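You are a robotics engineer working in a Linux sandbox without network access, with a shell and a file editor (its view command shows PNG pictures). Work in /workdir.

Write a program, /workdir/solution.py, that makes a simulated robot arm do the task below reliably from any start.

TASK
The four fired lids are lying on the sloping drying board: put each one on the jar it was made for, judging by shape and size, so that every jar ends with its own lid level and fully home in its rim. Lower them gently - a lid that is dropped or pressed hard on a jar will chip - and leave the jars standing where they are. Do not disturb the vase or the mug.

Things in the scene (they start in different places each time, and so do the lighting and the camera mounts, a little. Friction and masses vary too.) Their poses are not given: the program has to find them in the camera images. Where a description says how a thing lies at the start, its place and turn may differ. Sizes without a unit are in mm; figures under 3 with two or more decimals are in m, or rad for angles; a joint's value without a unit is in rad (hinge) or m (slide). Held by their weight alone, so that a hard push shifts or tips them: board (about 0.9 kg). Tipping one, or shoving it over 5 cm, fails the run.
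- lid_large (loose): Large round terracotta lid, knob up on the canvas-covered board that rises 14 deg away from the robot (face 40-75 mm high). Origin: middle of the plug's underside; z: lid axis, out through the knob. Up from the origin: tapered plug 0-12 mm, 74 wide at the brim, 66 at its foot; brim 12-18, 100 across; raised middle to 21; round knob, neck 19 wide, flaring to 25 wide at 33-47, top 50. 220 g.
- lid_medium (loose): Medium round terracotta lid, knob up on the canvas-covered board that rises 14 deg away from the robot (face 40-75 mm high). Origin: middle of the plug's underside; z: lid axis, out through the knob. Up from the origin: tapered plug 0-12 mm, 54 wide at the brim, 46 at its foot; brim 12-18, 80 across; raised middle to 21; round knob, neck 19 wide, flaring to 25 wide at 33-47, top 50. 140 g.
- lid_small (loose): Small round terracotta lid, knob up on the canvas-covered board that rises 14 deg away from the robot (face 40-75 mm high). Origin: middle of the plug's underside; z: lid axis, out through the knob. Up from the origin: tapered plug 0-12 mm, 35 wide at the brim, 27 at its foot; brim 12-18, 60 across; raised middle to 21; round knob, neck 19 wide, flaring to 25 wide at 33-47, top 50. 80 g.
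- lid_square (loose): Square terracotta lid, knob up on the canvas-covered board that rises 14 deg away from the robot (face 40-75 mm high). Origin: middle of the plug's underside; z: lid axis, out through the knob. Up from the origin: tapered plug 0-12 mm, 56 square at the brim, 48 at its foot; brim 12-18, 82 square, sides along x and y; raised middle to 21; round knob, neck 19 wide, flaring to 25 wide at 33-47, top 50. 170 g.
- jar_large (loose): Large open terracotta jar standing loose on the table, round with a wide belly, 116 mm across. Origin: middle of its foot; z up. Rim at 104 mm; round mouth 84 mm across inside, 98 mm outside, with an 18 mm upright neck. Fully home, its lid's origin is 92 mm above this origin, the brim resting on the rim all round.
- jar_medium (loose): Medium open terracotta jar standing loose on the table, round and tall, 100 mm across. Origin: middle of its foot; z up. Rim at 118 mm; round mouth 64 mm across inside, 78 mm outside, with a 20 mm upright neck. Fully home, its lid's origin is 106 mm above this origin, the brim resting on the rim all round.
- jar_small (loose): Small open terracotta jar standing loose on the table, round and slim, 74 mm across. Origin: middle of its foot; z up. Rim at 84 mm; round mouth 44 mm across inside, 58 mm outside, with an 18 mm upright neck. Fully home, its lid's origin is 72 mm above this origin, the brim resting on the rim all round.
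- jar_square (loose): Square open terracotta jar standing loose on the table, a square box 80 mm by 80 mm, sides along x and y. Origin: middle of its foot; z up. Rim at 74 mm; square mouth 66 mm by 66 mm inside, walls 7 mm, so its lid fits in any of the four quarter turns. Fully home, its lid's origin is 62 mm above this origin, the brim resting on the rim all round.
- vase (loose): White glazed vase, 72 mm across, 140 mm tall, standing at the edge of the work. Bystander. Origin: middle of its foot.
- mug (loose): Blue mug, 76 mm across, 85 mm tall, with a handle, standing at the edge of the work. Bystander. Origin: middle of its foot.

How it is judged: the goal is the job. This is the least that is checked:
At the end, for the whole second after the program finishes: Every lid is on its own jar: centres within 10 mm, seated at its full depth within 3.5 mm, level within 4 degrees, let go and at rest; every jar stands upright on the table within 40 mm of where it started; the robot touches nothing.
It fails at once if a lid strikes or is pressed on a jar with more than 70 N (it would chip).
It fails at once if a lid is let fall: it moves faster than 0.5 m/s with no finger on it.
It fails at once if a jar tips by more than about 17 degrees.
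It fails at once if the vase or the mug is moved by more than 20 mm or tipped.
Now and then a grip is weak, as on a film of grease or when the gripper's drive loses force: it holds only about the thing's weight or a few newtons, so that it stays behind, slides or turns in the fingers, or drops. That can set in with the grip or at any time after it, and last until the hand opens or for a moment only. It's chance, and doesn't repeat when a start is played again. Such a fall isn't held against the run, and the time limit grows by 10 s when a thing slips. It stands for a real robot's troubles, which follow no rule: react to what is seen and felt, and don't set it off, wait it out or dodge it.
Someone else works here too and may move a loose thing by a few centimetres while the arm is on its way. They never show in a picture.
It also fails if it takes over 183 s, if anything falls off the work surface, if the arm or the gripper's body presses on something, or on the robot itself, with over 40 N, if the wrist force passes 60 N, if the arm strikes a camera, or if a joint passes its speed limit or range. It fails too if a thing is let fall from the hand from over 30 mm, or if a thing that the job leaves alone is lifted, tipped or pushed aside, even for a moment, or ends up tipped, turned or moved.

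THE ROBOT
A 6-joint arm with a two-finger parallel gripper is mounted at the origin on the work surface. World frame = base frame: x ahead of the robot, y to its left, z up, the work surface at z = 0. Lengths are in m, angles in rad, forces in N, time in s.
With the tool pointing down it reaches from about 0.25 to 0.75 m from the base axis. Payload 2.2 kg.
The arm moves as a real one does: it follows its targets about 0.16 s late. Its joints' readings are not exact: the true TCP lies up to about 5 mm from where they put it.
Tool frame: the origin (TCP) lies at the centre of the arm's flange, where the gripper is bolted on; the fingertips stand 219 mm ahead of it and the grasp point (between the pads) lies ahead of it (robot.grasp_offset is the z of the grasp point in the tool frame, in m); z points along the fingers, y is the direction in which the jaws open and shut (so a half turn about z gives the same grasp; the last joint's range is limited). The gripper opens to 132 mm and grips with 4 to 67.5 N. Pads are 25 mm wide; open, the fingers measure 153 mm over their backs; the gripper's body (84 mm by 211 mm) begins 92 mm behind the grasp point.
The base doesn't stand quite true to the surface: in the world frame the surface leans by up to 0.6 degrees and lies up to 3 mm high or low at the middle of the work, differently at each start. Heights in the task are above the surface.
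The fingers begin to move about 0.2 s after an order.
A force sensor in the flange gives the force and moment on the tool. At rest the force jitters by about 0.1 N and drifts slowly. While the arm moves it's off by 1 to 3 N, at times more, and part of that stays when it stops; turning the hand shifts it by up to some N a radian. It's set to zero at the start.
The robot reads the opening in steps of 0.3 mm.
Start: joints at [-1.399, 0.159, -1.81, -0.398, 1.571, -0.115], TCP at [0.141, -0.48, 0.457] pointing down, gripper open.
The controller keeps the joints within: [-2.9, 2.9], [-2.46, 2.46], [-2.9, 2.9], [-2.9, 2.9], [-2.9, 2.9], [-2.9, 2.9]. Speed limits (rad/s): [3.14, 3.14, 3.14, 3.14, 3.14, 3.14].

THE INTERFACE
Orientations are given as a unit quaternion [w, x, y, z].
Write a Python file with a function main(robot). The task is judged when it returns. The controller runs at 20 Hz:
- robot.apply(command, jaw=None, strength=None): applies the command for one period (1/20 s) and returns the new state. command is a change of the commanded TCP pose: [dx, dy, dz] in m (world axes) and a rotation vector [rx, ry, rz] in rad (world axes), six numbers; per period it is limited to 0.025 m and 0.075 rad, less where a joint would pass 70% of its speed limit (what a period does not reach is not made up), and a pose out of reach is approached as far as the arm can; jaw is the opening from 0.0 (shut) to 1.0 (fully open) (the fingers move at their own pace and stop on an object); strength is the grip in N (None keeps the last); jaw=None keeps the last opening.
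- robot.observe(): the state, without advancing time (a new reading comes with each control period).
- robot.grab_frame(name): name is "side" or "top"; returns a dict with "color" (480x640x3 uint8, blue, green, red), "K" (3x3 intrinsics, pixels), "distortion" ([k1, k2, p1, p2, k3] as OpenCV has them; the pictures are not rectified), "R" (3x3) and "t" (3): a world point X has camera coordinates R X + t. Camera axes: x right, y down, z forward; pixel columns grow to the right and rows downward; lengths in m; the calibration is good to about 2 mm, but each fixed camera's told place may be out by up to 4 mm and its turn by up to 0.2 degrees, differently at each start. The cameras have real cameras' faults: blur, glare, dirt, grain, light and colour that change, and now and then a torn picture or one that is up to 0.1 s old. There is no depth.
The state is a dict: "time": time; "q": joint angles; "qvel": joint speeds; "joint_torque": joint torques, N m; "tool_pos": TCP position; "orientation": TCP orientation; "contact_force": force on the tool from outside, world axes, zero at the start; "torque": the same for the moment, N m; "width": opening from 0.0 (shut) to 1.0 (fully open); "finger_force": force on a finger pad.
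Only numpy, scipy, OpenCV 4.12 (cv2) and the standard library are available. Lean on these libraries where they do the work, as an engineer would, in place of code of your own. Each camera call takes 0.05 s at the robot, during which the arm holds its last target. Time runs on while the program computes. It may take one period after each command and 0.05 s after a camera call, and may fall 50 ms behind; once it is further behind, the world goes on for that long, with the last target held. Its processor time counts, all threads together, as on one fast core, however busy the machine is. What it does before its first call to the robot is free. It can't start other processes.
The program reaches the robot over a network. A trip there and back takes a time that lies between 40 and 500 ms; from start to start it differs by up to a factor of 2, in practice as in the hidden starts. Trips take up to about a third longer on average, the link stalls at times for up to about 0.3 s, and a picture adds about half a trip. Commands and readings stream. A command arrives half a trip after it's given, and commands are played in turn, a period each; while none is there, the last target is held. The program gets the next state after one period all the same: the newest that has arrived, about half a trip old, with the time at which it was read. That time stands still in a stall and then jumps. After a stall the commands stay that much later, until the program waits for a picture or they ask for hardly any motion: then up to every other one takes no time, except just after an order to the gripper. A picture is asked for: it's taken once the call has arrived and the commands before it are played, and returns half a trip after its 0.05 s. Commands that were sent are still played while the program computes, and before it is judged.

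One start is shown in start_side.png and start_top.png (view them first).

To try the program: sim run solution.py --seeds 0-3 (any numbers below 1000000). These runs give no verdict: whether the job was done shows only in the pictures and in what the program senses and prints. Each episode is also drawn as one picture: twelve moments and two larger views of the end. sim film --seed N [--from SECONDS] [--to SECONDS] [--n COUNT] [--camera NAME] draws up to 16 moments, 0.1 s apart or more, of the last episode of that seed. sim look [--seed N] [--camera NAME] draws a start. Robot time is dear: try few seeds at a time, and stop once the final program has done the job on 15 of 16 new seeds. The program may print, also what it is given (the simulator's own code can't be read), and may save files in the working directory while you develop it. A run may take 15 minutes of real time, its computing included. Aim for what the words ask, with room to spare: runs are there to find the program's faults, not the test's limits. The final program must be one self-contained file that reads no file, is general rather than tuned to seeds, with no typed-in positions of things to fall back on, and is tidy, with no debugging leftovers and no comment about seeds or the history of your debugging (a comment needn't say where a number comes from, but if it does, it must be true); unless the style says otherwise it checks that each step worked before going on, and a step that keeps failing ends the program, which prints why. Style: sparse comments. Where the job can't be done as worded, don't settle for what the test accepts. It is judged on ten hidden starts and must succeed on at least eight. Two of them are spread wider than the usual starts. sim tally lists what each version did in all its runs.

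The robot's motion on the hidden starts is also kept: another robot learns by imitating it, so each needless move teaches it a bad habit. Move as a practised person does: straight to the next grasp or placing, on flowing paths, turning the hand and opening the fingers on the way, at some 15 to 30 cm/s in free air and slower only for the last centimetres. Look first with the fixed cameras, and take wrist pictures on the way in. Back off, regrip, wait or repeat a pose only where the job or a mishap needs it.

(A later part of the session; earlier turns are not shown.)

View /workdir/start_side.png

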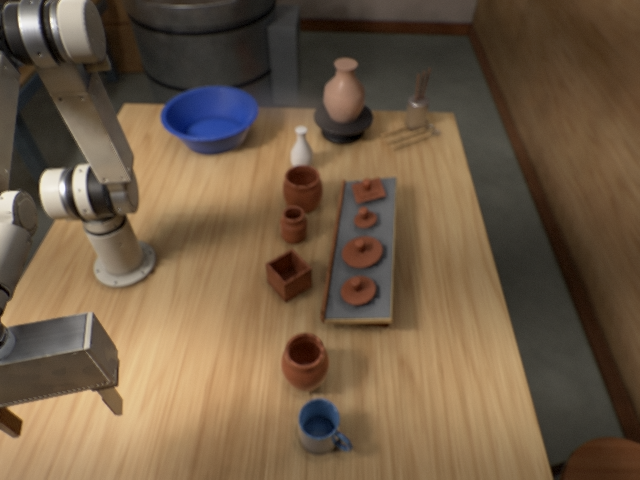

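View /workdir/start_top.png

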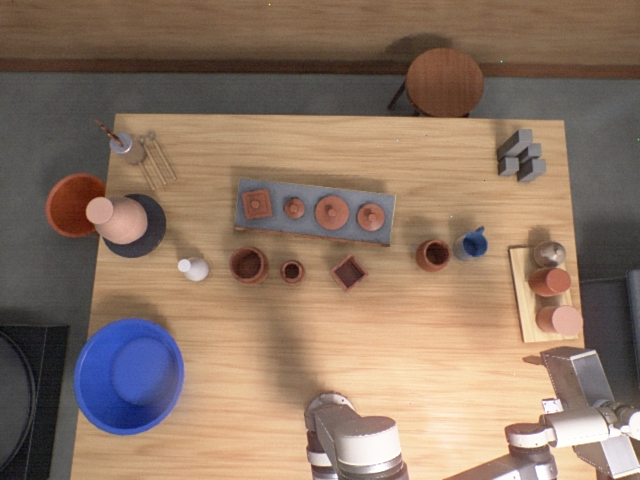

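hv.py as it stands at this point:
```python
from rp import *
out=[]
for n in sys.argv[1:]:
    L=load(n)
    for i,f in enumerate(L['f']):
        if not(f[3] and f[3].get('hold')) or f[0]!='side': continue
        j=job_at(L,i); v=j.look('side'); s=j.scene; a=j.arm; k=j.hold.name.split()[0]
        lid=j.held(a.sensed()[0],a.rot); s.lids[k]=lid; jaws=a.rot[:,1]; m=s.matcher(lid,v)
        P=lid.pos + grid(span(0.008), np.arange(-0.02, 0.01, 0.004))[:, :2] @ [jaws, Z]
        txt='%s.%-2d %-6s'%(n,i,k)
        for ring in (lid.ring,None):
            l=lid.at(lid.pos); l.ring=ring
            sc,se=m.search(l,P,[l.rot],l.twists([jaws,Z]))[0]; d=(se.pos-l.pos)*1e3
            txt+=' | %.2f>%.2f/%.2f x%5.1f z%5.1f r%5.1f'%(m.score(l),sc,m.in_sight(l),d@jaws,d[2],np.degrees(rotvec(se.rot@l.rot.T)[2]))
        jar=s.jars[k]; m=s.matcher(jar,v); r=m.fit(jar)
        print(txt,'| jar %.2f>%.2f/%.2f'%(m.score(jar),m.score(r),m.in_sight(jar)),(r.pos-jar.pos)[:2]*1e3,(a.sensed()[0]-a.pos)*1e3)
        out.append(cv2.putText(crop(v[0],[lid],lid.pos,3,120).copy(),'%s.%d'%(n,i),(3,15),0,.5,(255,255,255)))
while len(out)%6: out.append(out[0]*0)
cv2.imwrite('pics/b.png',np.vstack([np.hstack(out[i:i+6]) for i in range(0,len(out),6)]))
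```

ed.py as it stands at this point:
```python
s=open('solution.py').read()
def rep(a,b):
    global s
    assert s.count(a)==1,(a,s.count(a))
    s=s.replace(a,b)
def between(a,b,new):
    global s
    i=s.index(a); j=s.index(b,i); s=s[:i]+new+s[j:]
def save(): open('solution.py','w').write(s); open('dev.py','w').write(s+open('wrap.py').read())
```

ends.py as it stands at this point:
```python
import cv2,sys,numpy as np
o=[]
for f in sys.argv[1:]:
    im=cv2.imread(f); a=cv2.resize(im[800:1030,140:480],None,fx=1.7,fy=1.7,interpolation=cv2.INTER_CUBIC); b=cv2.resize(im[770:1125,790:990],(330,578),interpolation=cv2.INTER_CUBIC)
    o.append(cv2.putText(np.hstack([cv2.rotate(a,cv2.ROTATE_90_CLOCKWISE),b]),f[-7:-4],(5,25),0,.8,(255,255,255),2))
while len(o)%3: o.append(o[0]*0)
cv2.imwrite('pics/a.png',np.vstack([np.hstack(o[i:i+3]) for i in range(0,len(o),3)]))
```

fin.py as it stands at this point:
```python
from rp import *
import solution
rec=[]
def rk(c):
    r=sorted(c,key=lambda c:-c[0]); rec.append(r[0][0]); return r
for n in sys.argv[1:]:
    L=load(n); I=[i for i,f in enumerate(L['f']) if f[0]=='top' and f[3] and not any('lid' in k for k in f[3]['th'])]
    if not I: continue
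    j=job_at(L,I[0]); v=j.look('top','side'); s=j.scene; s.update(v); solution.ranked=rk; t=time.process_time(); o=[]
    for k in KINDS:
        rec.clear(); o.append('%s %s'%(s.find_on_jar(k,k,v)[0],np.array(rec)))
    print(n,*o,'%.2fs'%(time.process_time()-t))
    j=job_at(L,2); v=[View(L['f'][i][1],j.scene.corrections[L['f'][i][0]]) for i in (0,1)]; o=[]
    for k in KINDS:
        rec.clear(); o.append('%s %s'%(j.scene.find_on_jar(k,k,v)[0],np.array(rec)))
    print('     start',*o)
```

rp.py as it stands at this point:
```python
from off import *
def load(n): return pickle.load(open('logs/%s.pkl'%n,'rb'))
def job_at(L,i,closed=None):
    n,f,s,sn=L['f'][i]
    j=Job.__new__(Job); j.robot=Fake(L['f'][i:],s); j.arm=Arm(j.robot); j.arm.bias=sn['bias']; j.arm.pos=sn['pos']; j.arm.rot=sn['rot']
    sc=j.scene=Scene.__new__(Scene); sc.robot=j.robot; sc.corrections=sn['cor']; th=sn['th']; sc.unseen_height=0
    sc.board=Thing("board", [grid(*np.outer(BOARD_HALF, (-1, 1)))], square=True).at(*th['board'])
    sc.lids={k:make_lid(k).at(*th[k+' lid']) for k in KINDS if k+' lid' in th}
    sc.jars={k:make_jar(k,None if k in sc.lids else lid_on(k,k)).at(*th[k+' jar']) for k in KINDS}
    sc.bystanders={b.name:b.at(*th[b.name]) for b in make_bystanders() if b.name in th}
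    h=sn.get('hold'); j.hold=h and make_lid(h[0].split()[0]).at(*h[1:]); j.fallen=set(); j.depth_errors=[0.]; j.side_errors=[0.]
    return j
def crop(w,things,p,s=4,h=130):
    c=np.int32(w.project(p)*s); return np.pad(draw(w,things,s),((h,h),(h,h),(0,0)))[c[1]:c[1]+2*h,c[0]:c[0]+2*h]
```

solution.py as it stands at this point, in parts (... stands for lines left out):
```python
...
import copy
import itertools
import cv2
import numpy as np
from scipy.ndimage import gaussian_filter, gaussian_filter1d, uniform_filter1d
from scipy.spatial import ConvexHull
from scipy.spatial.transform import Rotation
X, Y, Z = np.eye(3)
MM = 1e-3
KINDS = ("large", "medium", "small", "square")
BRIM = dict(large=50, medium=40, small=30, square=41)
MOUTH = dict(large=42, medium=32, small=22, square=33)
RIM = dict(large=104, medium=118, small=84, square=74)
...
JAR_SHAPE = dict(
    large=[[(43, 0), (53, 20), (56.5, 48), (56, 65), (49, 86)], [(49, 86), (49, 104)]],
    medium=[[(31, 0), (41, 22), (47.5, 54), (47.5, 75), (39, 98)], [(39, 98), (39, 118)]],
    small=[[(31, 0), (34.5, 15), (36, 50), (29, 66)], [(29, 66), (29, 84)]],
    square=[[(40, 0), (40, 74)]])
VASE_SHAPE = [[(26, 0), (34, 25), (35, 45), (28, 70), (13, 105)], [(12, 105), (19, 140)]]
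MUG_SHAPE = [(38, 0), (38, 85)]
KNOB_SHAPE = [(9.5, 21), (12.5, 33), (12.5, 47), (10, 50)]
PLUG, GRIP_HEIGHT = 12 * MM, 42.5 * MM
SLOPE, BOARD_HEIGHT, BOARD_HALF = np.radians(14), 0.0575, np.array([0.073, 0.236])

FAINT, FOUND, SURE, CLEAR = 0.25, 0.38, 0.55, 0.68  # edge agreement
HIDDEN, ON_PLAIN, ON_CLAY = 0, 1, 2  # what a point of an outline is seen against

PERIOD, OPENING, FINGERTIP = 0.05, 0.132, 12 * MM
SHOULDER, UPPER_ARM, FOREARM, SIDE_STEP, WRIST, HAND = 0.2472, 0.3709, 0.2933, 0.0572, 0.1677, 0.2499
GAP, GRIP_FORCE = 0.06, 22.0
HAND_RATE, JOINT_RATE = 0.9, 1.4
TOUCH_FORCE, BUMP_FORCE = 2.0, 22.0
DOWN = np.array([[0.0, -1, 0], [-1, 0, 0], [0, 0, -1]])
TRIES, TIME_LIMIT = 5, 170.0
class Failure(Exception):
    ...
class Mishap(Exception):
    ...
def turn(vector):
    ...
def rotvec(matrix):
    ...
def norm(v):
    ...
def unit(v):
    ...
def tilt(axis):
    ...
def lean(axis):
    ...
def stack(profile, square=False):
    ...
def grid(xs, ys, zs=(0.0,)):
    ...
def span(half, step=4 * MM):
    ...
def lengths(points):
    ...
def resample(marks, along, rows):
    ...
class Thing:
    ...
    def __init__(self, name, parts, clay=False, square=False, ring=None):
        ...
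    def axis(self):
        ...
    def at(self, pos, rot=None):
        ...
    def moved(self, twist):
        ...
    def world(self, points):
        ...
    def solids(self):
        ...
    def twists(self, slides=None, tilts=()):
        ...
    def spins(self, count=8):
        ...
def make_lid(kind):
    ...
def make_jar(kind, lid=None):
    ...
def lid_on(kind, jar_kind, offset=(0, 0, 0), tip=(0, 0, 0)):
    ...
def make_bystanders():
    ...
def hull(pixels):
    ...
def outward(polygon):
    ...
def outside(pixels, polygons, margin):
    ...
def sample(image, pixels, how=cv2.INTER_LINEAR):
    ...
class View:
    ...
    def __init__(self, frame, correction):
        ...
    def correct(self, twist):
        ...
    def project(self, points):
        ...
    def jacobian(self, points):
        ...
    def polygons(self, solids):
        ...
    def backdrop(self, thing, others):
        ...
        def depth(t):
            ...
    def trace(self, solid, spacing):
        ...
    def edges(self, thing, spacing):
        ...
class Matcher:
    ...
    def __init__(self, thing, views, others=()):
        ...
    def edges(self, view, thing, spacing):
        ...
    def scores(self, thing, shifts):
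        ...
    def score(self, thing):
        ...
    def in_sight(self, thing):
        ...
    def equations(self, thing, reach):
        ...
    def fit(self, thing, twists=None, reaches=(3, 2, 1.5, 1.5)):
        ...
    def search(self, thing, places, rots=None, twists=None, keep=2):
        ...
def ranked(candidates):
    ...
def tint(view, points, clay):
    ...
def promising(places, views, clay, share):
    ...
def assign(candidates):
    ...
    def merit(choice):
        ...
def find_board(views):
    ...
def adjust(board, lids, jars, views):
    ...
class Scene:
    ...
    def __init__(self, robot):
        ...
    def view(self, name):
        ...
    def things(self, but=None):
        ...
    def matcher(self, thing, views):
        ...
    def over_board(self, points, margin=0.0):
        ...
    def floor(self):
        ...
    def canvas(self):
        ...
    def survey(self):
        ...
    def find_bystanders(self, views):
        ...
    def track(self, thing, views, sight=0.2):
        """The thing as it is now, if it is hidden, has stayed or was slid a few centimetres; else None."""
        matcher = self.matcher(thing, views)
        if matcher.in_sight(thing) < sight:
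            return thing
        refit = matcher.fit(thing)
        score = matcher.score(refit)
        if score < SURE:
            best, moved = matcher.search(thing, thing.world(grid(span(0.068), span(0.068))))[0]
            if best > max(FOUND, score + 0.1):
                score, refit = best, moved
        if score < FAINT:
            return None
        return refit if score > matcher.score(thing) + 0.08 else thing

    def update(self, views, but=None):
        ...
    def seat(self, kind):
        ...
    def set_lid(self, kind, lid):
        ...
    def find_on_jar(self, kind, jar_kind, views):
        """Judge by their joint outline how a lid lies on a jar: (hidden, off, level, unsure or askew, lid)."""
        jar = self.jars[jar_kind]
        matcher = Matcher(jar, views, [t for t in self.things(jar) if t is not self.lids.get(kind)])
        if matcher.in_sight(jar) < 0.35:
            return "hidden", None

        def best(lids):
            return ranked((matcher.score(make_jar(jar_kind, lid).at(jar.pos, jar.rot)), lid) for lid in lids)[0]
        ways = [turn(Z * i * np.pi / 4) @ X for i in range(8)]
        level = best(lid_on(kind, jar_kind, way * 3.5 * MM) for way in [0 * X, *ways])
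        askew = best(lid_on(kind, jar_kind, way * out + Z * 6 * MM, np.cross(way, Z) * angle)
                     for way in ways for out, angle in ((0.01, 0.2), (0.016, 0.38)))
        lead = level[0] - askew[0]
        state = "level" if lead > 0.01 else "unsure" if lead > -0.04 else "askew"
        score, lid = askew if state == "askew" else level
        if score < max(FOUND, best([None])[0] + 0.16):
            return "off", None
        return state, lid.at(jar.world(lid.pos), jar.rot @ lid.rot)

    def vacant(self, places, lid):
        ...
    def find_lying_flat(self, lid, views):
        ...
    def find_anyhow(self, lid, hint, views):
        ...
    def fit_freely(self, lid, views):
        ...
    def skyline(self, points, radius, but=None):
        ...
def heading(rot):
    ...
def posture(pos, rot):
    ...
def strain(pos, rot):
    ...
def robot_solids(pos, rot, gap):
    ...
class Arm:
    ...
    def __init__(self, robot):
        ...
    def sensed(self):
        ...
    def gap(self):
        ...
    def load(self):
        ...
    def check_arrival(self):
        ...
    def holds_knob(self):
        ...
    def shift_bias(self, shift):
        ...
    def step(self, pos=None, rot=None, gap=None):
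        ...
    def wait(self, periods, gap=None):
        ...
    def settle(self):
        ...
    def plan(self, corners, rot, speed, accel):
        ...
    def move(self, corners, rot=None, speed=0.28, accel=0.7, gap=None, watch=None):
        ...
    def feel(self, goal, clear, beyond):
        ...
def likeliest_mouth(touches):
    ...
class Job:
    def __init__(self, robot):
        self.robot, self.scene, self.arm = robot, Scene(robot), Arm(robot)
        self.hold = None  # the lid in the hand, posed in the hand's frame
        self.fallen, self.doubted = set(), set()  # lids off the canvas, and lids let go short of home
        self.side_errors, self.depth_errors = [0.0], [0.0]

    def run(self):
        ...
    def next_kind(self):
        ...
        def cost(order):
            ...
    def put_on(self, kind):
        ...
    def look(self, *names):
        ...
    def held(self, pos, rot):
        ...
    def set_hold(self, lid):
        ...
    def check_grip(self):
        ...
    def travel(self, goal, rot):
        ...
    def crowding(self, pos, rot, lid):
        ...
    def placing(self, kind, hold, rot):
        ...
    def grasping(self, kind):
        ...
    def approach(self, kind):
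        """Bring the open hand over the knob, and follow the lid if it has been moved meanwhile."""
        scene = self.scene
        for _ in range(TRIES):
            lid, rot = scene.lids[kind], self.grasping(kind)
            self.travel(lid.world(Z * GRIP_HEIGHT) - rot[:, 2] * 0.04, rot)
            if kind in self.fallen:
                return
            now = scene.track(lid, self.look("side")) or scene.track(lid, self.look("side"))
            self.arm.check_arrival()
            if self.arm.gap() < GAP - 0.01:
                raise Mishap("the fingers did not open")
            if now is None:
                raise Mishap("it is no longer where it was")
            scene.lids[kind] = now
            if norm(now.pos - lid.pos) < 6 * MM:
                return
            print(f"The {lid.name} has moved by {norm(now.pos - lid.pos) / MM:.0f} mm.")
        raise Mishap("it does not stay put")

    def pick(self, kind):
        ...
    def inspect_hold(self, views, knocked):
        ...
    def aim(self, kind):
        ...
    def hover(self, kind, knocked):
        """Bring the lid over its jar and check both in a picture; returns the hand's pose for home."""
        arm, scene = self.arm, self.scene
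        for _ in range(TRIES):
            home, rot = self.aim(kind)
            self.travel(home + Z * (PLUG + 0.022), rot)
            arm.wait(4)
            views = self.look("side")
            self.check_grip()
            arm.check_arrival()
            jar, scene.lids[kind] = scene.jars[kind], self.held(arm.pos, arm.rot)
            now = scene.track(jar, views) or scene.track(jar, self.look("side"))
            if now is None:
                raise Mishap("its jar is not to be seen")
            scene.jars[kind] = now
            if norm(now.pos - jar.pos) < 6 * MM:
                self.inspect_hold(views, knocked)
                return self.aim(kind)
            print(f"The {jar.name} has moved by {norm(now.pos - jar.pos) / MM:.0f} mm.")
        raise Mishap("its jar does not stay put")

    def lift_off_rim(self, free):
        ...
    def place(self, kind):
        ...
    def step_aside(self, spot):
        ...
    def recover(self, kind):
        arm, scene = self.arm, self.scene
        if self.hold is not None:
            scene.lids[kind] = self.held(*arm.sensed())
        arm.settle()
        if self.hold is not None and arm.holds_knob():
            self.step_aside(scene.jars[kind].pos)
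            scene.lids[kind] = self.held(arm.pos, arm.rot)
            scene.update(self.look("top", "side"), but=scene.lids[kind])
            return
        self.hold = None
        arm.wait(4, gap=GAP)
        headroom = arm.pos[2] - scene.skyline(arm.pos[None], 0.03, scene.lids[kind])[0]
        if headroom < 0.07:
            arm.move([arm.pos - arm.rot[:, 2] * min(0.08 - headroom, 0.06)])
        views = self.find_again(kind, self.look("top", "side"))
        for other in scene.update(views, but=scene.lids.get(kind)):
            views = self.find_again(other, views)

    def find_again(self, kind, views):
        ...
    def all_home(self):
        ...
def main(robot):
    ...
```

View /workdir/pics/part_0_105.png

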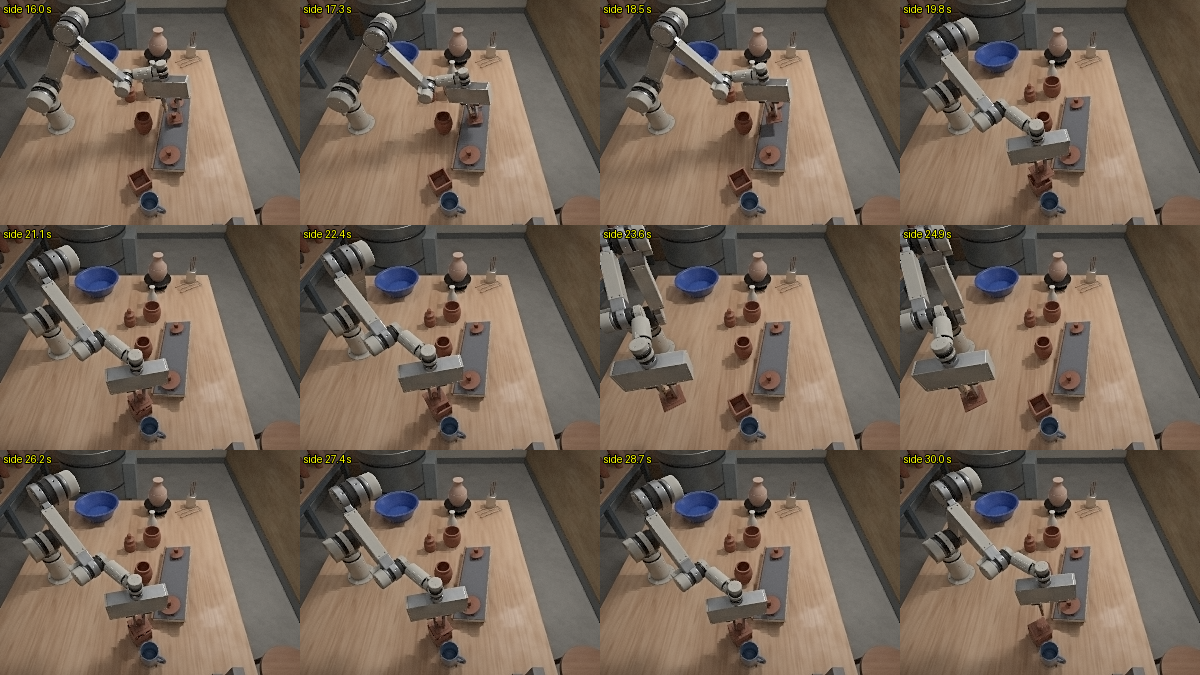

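```bash
cd /workdir; sim run dev.py --seeds 105 | grep -v feel; sed -i 's/sc.unseen_height=0/sc.unseen_height=0; sc.latest={}/' rp.py; python3 hv.py 9 10 24 25 26 27 28 29 30 | awk -F'|' '{print $1,$4}' | sort -k4 | awk '{printf "%s %s %s; ", $1,$2,$4} END{print ""}'; python3 hv.py 31
```

View /workdir/pics/b.png

```text
seed 105: ran (50.8 s, 2.11 s of it while the program computed)
  peaks (forces smoothed over 0.04 s; joint_speed as a share of its limit): {'wrist_N': 10.28, 'joint_speed': 0.33}
  printed:
    20.7 s, square lid: its jar is not to be seen
    All four lids are on their jars.
    log 31 pictures 20
seed 105 drawn, picture: /workdir/pics/film_52_105.png
1 run
9.5 square -0.00>0.07/0.39; 26.48 square -0.02>0.56/1.00; 26.16 square -0.09>0.07/0.50; 25.5 square 0.01>0.10/0.39; 24.10 large 0.01>0.67/0.63; 10.10 large 0.01>0.67/0.63; 24.17 small 0.02>0.02/0.58; 10.16 small 0.03>0.02/0.60; 25.28 large 0.05>0.04/0.46; 24.24 medium 0.05>0.05/0.53; 26.10 large 0.05>0.10/0.58; 26.5 small 0.05>0.44/0.73; 10.23 medium 0.06>0.06/0.52; 25.34 medium 0.08>0.06/0.57; 26.43 square 0.09>0.10/0.49; 26.61 square 0.09>0.11/0.50; 26.44 square 0.10>0.09/0.49; 26.46 square 0.10>0.10/0.49; 9.11 small 0.11>0.56/0.70; 25.22 small 0.11>0.58/0.70; 26.60 square 0.13>0.17/0.50; 26.35 square 0.13>0.36/0.48; 24.5 square 0.18>0.24/0.64; 10.5 square 0.19>0.25/0.64; 26.50 square 0.21>0.31/0.51; 26.21 square 0.22>0.32/0.49; 26.37 square 0.29>0.36/0.49; 25.18 square 0.30>0.36/0.35; 26.17 square 0.31>0.31/0.49; 26.32 square 0.31>0.38/0.48; 26.22 square 0.32>0.36/0.49; 26.36 square 0.32>0.40/0.49; 26.18 square 0.33>0.32/0.49; 26.49 square 0.33>0.33/0.49; 26.51 square 0.35>0.34/0.50; 26.52 square 0.35>0.34/0.50; 26.11 large 0.36>0.35/0.61; 26.19 square 0.36>0.36/0.49; 26.54 square 0.36>0.36/0.50; 26.34 square 0.36>0.38/0.48; 25.16 square 0.36>0.43/0.35; 29.12 square 0.37>0.37/0.42; 25.24 small 0.37>0.61/0.71; 26.53 square 0.38>0.37/0.50; 25.17 square 0.38>0.44/0.34; 26.33 square 0.38>0.44/0.48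; 26.20 square 0.39>0.40/0.49; 26.12 large 0.42>0.42/0.61; 25.10 square 0.42>0.49/0.34; 25.6 square 0.44>0.44/0.35; 9.6 square 0.44>0.45/0.35; 28.9 square 0.45>0.43/0.50; 28.8 square 0.45>0.45/0.61; 28.12 large 0.46>0.46/0.50; 24.12 large 0.46>0.69/0.62; 25.8 square 0.47>0.49/0.35; 25.7 square 0.49>0.49/0.34; 9.7 square 0.49>0.49/0.34; 28.15 medium 0.50>0.50/0.68; 25.9 square 0.50>0.51/0.34; 28.4 small 0.54>0.57/0.71; 28.5 small 0.56>0.56/0.72; 9.26 large 0.57>0.71/0.44; 29.11 square 0.58>0.57/0.42; 9.13 small 0.60>0.60/0.70; 25.23 small 0.60>0.61/0.75; 9.12 small 0.61>0.61/0.70; 10.6 square 0.65>0.65/0.65; 26.6 small 0.65>0.65/0.73; 24.6 square 0.66>0.65/0.65; 9.25 large 0.66>0.74/0.44; 30.17 small 0.67>0.70/0.71; 30.16 small 0.67>0.70/0.71; 30.18 small 0.68>0.69/0.71; 10.12 large 0.68>0.70/0.62; 25.37 medium 0.68>0.72/0.58; 30.15 small 0.69>0.69/0.71; 25.35 medium 0.69>0.70/0.57; 10.11 large 0.70>0.70/0.62; 24.11 large 0.70>0.70/0.62; 25.29 large 0.71>0.71/0.44; 25.36 medium 0.71>0.73/0.59; 25.30 large 0.72>0.72/0.45; 24.13 large 0.72>0.72/0.60; 9.23 large 0.73>0.73/0.44; 9.24 large 0.73>0.73/0.46; 30.8 square 0.75>0.75/0.46; 29.15 medium 0.75>0.79/0.69; 30.9 square 0.76>0.76/0.46; 27.4 square 0.76>0.77/0.67; 29.4 small 0.77>0.78/0.69; 27.5 square 0.77>0.79/0.66; 27.11 small 0.78>0.78/0.58; 27.12 small 0.78>0.79/0.58; 10.19 small 0.78>0.79/0.58; 30.12 large 0.78>0.79/0.62; 29.5 small 0.78>0.79/0.67; 24.20 small 0.79>0.81/0.60; 24.19 small 0.80>0.80/0.60; 29.8 large 0.81>0.76/0.52; 10.18 small 0.81>0.80/0.58; 10.17 small 0.81>0.81/0.57; 24.18 small 0.81>0.81/0.58; 27.8 large 0.81>0.83/0.54; 10.24 medium 0.82>0.85/0.51; 27.15 medium 0.83>0.85/0.69; 24.26 medium 0.83>0.87/0.52; 10.25 medium 0.83>0.87/0.52; 30.21 medium 0.84>0.87/0.60; 24.25 medium 0.86>0.86/0.48; 
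31.4  small  | 0.19>0.17/0.50 x -4.0 z  0.8 r  0.0 | 0.11>0.21/0.27 x -3.5 z  6.8 r  0.0 | jar 0.61>0.59/0.72 [-0.96  2.38] [ 0.79 -0.68  2.05]
31.7  square | 0.32>0.58/0.64 x -3.9 z -1.1 r  0.1 | 0.35>0.60/0.21 x -3.1 z  1.8 r -0.9 | jar 0.21>0.23/0.37 [-0.96 -3.55] [ 1.71 -1.17  3.16]
31.8  square | 0.27>0.55/0.66 x -3.9 z -2.6 r  0.4 | 0.36>0.56/0.21 x -2.4 z  3.5 r -1.7 | jar 0.20>0.23/0.39 [-0.73 -3.61] [ 0.21 -0.57  1.07]
31.10 square | 0.52>0.64/0.65 x -2.7 z  0.4 r -0.4 | 0.52>0.64/0.65 x -2.7 z  0.4 r -0.4 | jar 0.73>0.73/0.94 [-0.04  0.07] [ 0.12 -0.37  0.87]
31.11 square | 0.32>0.57/0.66 x -3.6 z -3.3 r  0.4 | 0.43>0.55/0.21 x -2.2 z  1.2 r -1.0 | jar 0.24>0.26/0.39 [-0.65 -3.45] [-0.25 -0.44  1.15]
31.14 large  | 0.45>0.42/0.81 x  1.5 z -2.4 r  0.0 | 0.52>0.53/0.41 x  0.6 z -1.3 r  0.0 | jar 0.56>0.49/0.62 [-1.24  3.87] [ 0.04 -0.83  1.17]
31.17 medium | 0.30>0.36/0.72 x  1.1 z  3.7 r  0.0 | 0.21>0.21/0.31 x  1.5 z  5.3 r  0.0 | jar 0.59>0.61/0.60 [-1.03  0.36] [ 0.43 -0.33  1.19]
```

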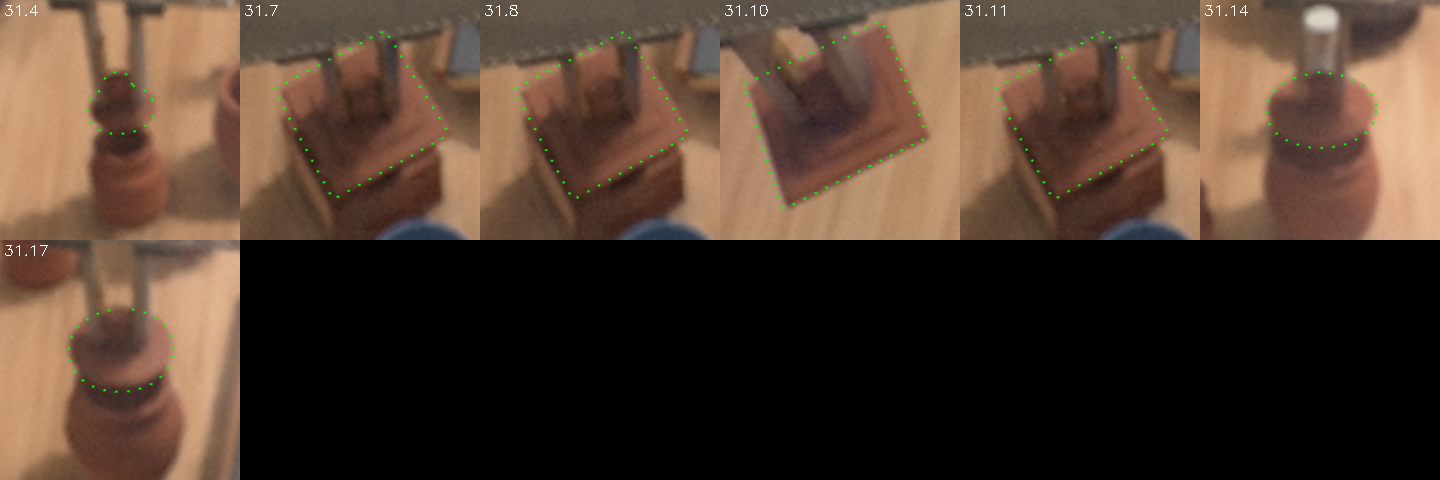

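```bash
cd /workdir; python3 - <<'E'
from ed import *
rep('''                score, refit = best, moved
        if score < FAINT:
            return None
''','''                score, refit = best, moved
            elif score < max(TRACE, min(FAINT, best - 0.05)):
                return None
''')
rep("FAINT, FOUND, SURE, CLEAR = 0.25,","TRACE, FAINT, FOUND, SURE, CLEAR = 0.15, 0.25,")
rep('''            self.travel(home + Z * (PLUG + 0.022), rot)
''','''            sight = scene.latest["side"].eye - home  # a steep view needs more height to see under the lid
            self.travel(home + Z * np.clip(0.027 * sight[2] / norm(sight[:2]), 0.034, 0.055), rot)
''')
rep('''            if now is None:
                raise Mishap("its jar is not to be seen")
            scene.jars[kind] = now
''','''            if now is None and jar is not self.confirmed_jar:
                raise Mishap("its jar is not to be seen")
            scene.jars[kind] = now = now or jar
''')
rep("        self.side_errors, self.depth_errors =","        self.confirmed_jar = None\n        self.side_errors, self.depth_errors =")
rep('''            scene.update(self.look("top", "side"), but=scene.lids[kind])
            return
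''','''            self.confirmed_jar = scene.track(scene.jars[kind], self.look("top", "side"))
            scene.jars[kind] = self.confirmed_jar or scene.jars[kind]
            return
''')
save()
E
python3 - <<'E'
from rp import *
for n,i in ((31,7),(31,8),(9,5),(24,5),(25,34),(26,16),(24,17)):
    j=job_at(load(n),i); k=j.hold.name.split()[0]; v=j.look('side'); j.scene.lids[k]=j.held(j.arm.pos,j.arm.rot); t=j.scene.track(j.scene.jars[k],v); print(n,i,t and round(norm(t.pos-j.scene.jars[k].pos)*1e3))
E
sim run solution.py --seeds 200-207; python3 ends.py pics/film_*_20[0-7].png
```

View /workdir/pics/a.png

```text
31 7 0
31 8 0
9 5 25
24 5 23
25 34 20
26 16 33
24 17 35
seed 200: ran (41.51 s, 1.43 s of it while the program computed)
  peaks (forces smoothed over 0.04 s; joint_speed as a share of its limit): {'wrist_N': 9.3, 'joint_speed': 0.32}
  printed:
    All four lids are on their jars.
seed 201: ran (55.13 s, 2.36 s of it while the program computed)
  peaks (forces smoothed over 0.04 s; joint_speed as a share of its limit): {'wrist_N': 20.88, 'joint_speed': 0.32}
  printed:
    The small lid does not look seated.
    All four lids are on their jars.
seed 202: ran (43.53 s, 1.55 s of it while the program computed)
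  peaks (forces smoothed over 0.04 s; joint_speed as a share of its limit): {'wrist_N': 8.67, 'joint_speed': 0.3}
  printed:
    All four lids are on their jars.
seed 203: ran (41.75 s, 1.34 s of it while the program computed)
  peaks (forces smoothed over 0.04 s; joint_speed as a share of its limit): {'wrist_N': 11.63, 'joint_speed': 0.29}
  printed:
    All four lids are on their jars.
seed 204: ran (46.69 s, 2.42 s of it while the program computed)
  peaks (forces smoothed over 0.04 s; joint_speed as a share of its limit): {'wrist_N': 21.11, 'joint_speed': 0.26}
  printed:
    7.2 s, square lid: it slipped out of the fingers
    All four lids are on their jars.
seed 205: ran (42.62 s, 1.57 s of it while the program computed)
  peaks (forces smoothed over 0.04 s; joint_speed as a share of its limit): {'wrist_N': 11.85, 'joint_speed': 0.26}
  printed:
    All four lids are on their jars.
seed 206: ran (43.33 s, 1.57 s of it while the program computed)
  peaks (forces smoothed over 0.04 s; joint_speed as a share of its limit): {'wrist_N': 9.92, 'joint_speed': 0.33}
  printed:
    All four lids are on their jars.
seed 207: ran (40.63 s, 1.85 s of it while the program computed)
  peaks (forces smoothed over 0.04 s; joint_speed as a share of its limit): {'wrist_N': 9.92, 'joint_speed': 0.36}
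  printed:
    All four lids are on their jars.
seed 200 drawn, picture: /workdir/pics/film_60_200.png
seed 201 drawn, picture: /workdir/pics/film_60_201.png
seed 202 drawn, picture: /workdir/pics/film_60_202.png
seed 203 drawn, picture: /workdir/pics/film_60_203.png
seed 204 drawn, picture: /workdir/pics/film_60_204.png
seed 205 drawn, picture: /workdir/pics/film_60_205.png
seed 206 drawn, picture: /workdir/pics/film_60_206.png
seed 207 drawn, picture: /workdir/pics/film_60_207.png
8 run
```

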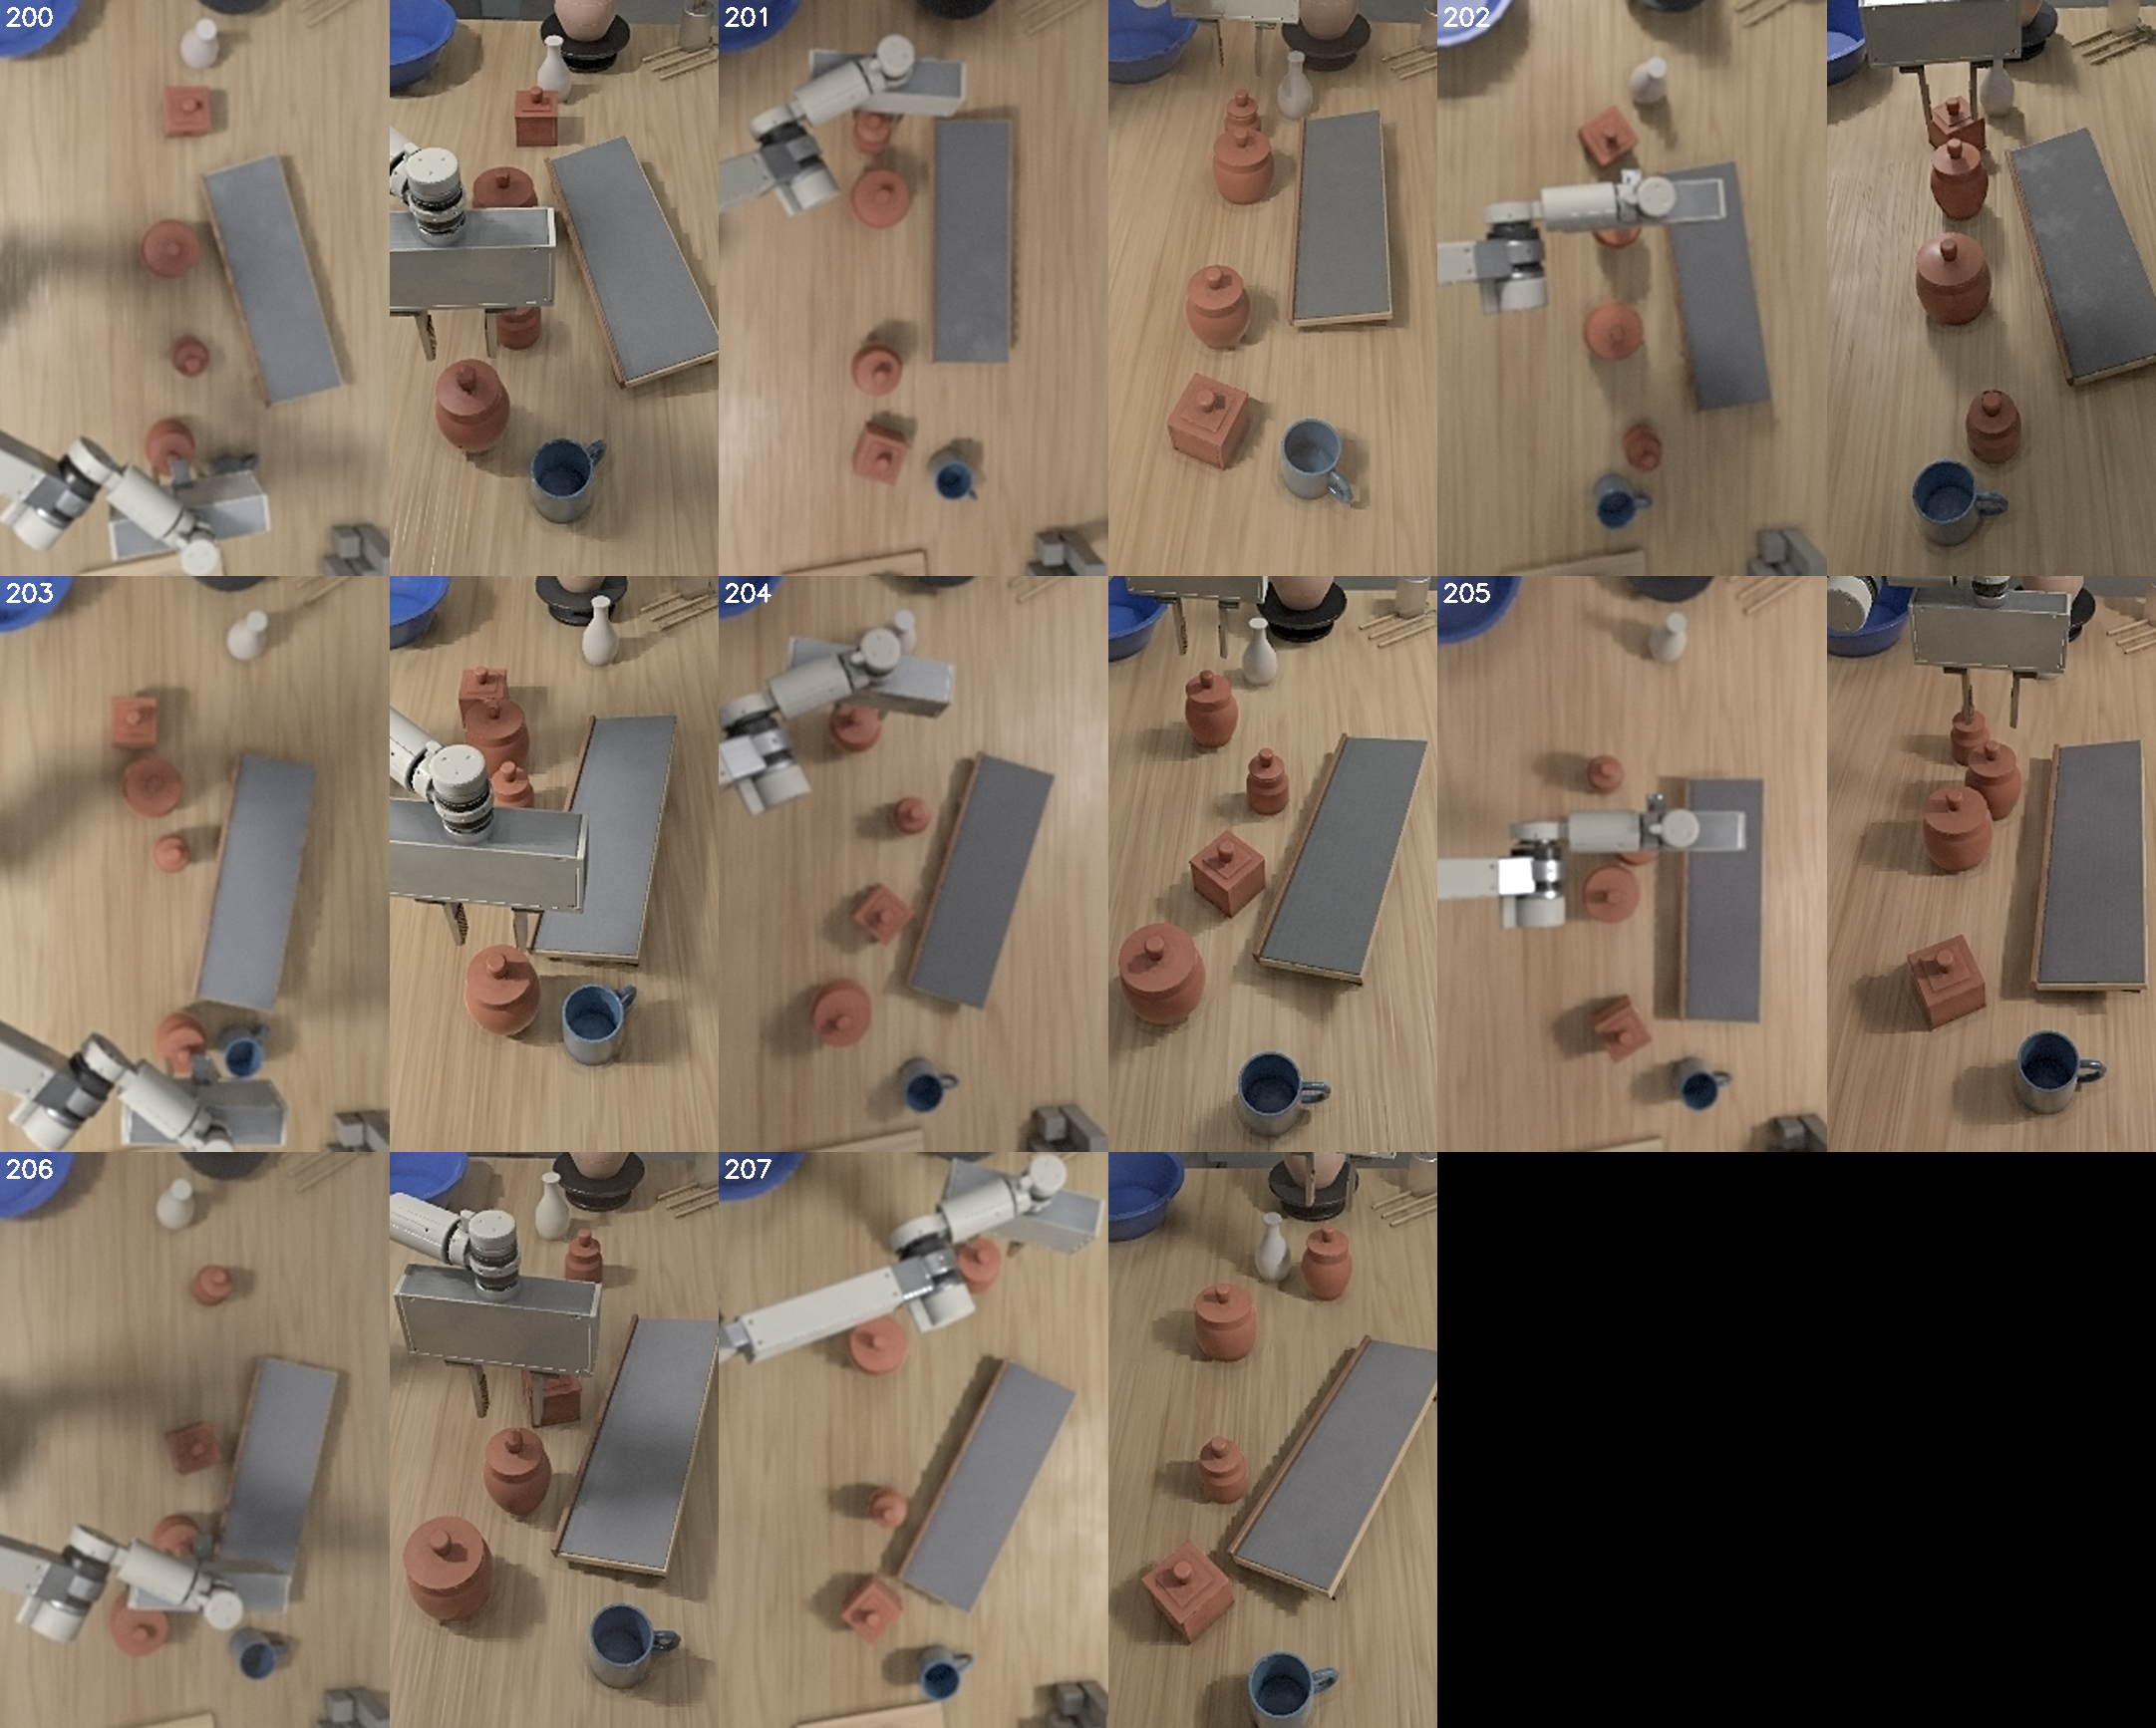

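```bash
cd /workdir; sim run dev.py --seeds 201; ls logs | wc -l; python3 fin.py 24 25 27 28 29 30 31 32 | grep -v start
python3 - <<'E'
from rp import *
L=load(32); I=[i for i,f in enumerate(L['f']) if f[0]=='top' and f[3] and not any('lid' in k for k in f[3]['th'])]
j=job_at(L,I[0]); v=j.look('top','side'); t=j.scene.jars['small']; print(j.scene.matcher(t,v).in_sight(t))
cv2.imwrite('pics/b.png',np.hstack([crop(w,x,t.pos+Z*.08,7,200) for w in v for x in ([],[t])]))
E
```

View /workdir/pics/b.png

```text
seed 201: ran (55.23 s, 2.39 s of it while the program computed)
  peaks (forces smoothed over 0.04 s; joint_speed as a share of its limit): {'wrist_N': 19.92, 'joint_speed': 0.32}
  printed:
      feel t11.2 -2.2 bias [-0.339 -0.    -0.084]
      feel t20.7 -1.4 bias [-1.012 -0.07  -0.252]
      feel t29.4 -1.0 bias [-0.315 -0.07  -0.079]
      feel t37.3 -0.6 bias [-0.578 -0.07  -0.144]
    The small lid does not look seated.
      feel t47.7 None bias [-0.578 -0.07  -0.144]
      feel t51.6 2.4 bias [-0.578 -0.07  -0.144]
    All four lids are on their jars.
    log 32 pictures 24
seed 201 drawn, picture: /workdir/pics/film_61_201.png
1 run
33
24 unsure [0.83 0.84 0.37] level [0.85 0.81 0.45] level [0.83 0.8  0.51] hidden [] 0.25s
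25 level [0.77 0.6  0.26] unsure [0.72 0.72 0.35] level [0.74 0.71 0.37] unsure [0.73 0.74 0.26] 0.31s
27 level [0.83 0.76 0.4 ] level [0.87 0.83 0.48] level [0.77 0.68 0.43] level [0.82 0.79 0.4 ] 0.29s
28 level [0.66 0.56 0.33] level [0.64 0.61 0.4 ] unsure [0.55 0.55 0.35] level [0.57 0.53 0.25] 0.29s
29 level [0.86 0.74 0.39] level [0.85 0.81 0.49] level [0.88 0.81 0.48] level [0.76 0.62 0.43] 0.27s
30 unsure [0.9  0.89 0.45] level [0.89 0.86 0.43] level [0.82 0.8  0.44] level [0.81 0.67 0.43] 0.27s
31 level [0.76 0.69 0.35] level [0.62 0.58 0.29] unsure [0.74 0.73 0.45] level [0.63 0.51 0.36] 0.27s
32 unsure [0.87 0.86 0.35] level [0.82 0.79 0.47] askew [0.74 0.78 0.37] level [0.8  0.66 0.41] 0.29s
0.5084745762711864
```

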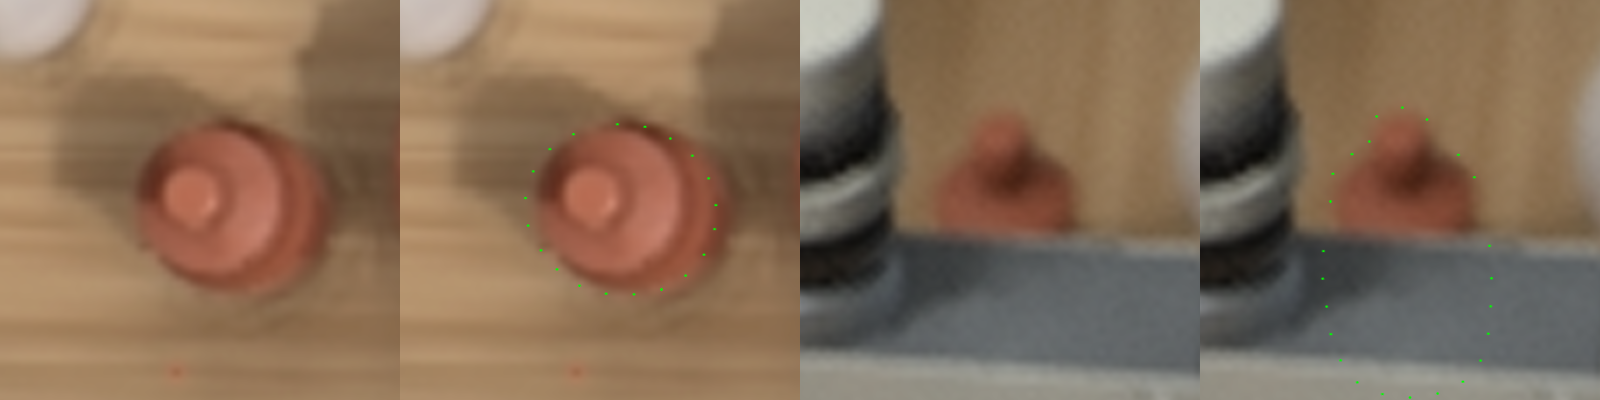

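```bash
cd /workdir; python3 - <<'E'
from rp import *
L=load(32)
print([(round(f[2]['time']),*(f[3]['th']['small jar'][0][:2]*1e3).round(1).tolist()) for f in L['f'][2:]])
E
python3 - <<'E'
from ed import *
rep("        return refit if score > matcher.score(thing) + 0.08 else thing\n",'''        # One partial view is too coarse to overrule a place by a few millimetres.
        slight = len(views) == 1 and norm(refit.pos - thing.pos) < 6 * MM
        return refit if score > matcher.score(thing) + (0.2 if slight else 0.08) else thing
''')
rep("lead > -0.04","lead > -0.07")
save()
E
python3 fin.py 32 | head -1; python3 hv.py 32 | cut -d'|' -f1,4
```

```text
[(4, 396.6, 289.0), (6, 396.6, 289.0), (9, 396.6, 289.0), (13, 396.0, 294.1), (15, 396.0, 294.1), (18, 396.0, 294.1), (24, 396.0, 294.1), (25, 396.0, 294.1), (27, 396.0, 294.1), (31, 396.0, 294.1), (33, 396.0, 294.1), (35, 396.0, 294.1), (39, 396.0, 294.1), (39, 396.0, 294.1), (40, 396.0, 294.1), (40, 396.0, 294.1), (42, 396.0, 294.1), (42, 396.0, 294.1), (49, 396.0, 294.1), (50, 396.0, 294.1), (53, 396.0, 294.1), (53, 396.0, 294.1)]
32 unsure [0.87 0.86 0.35] level [0.82 0.79 0.47] unsure [0.74 0.78 0.37] level [0.8  0.66 0.41] 0.30s
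32.4  small  | jar 0.69>0.80/0.48 [-0.45  4.46] [ 0.78 -0.53  1.79]
32.7  square | jar 0.65>0.67/0.61 [0.66 0.2 ] [-0.11  0.37  1.21]
32.10 large  | jar 0.79>0.82/0.60 [-0.21  1.14] [ 0.18 -0.72  0.86]
32.13 medium | jar 0.78>0.80/0.58 [-0.26  1.94] [ 0.41 -0.3   2.2 ]
32.21 small  | jar 0.80>0.77/0.44 [ 0.32 -0.48] [-0.57 -0.82 -0.15]
```

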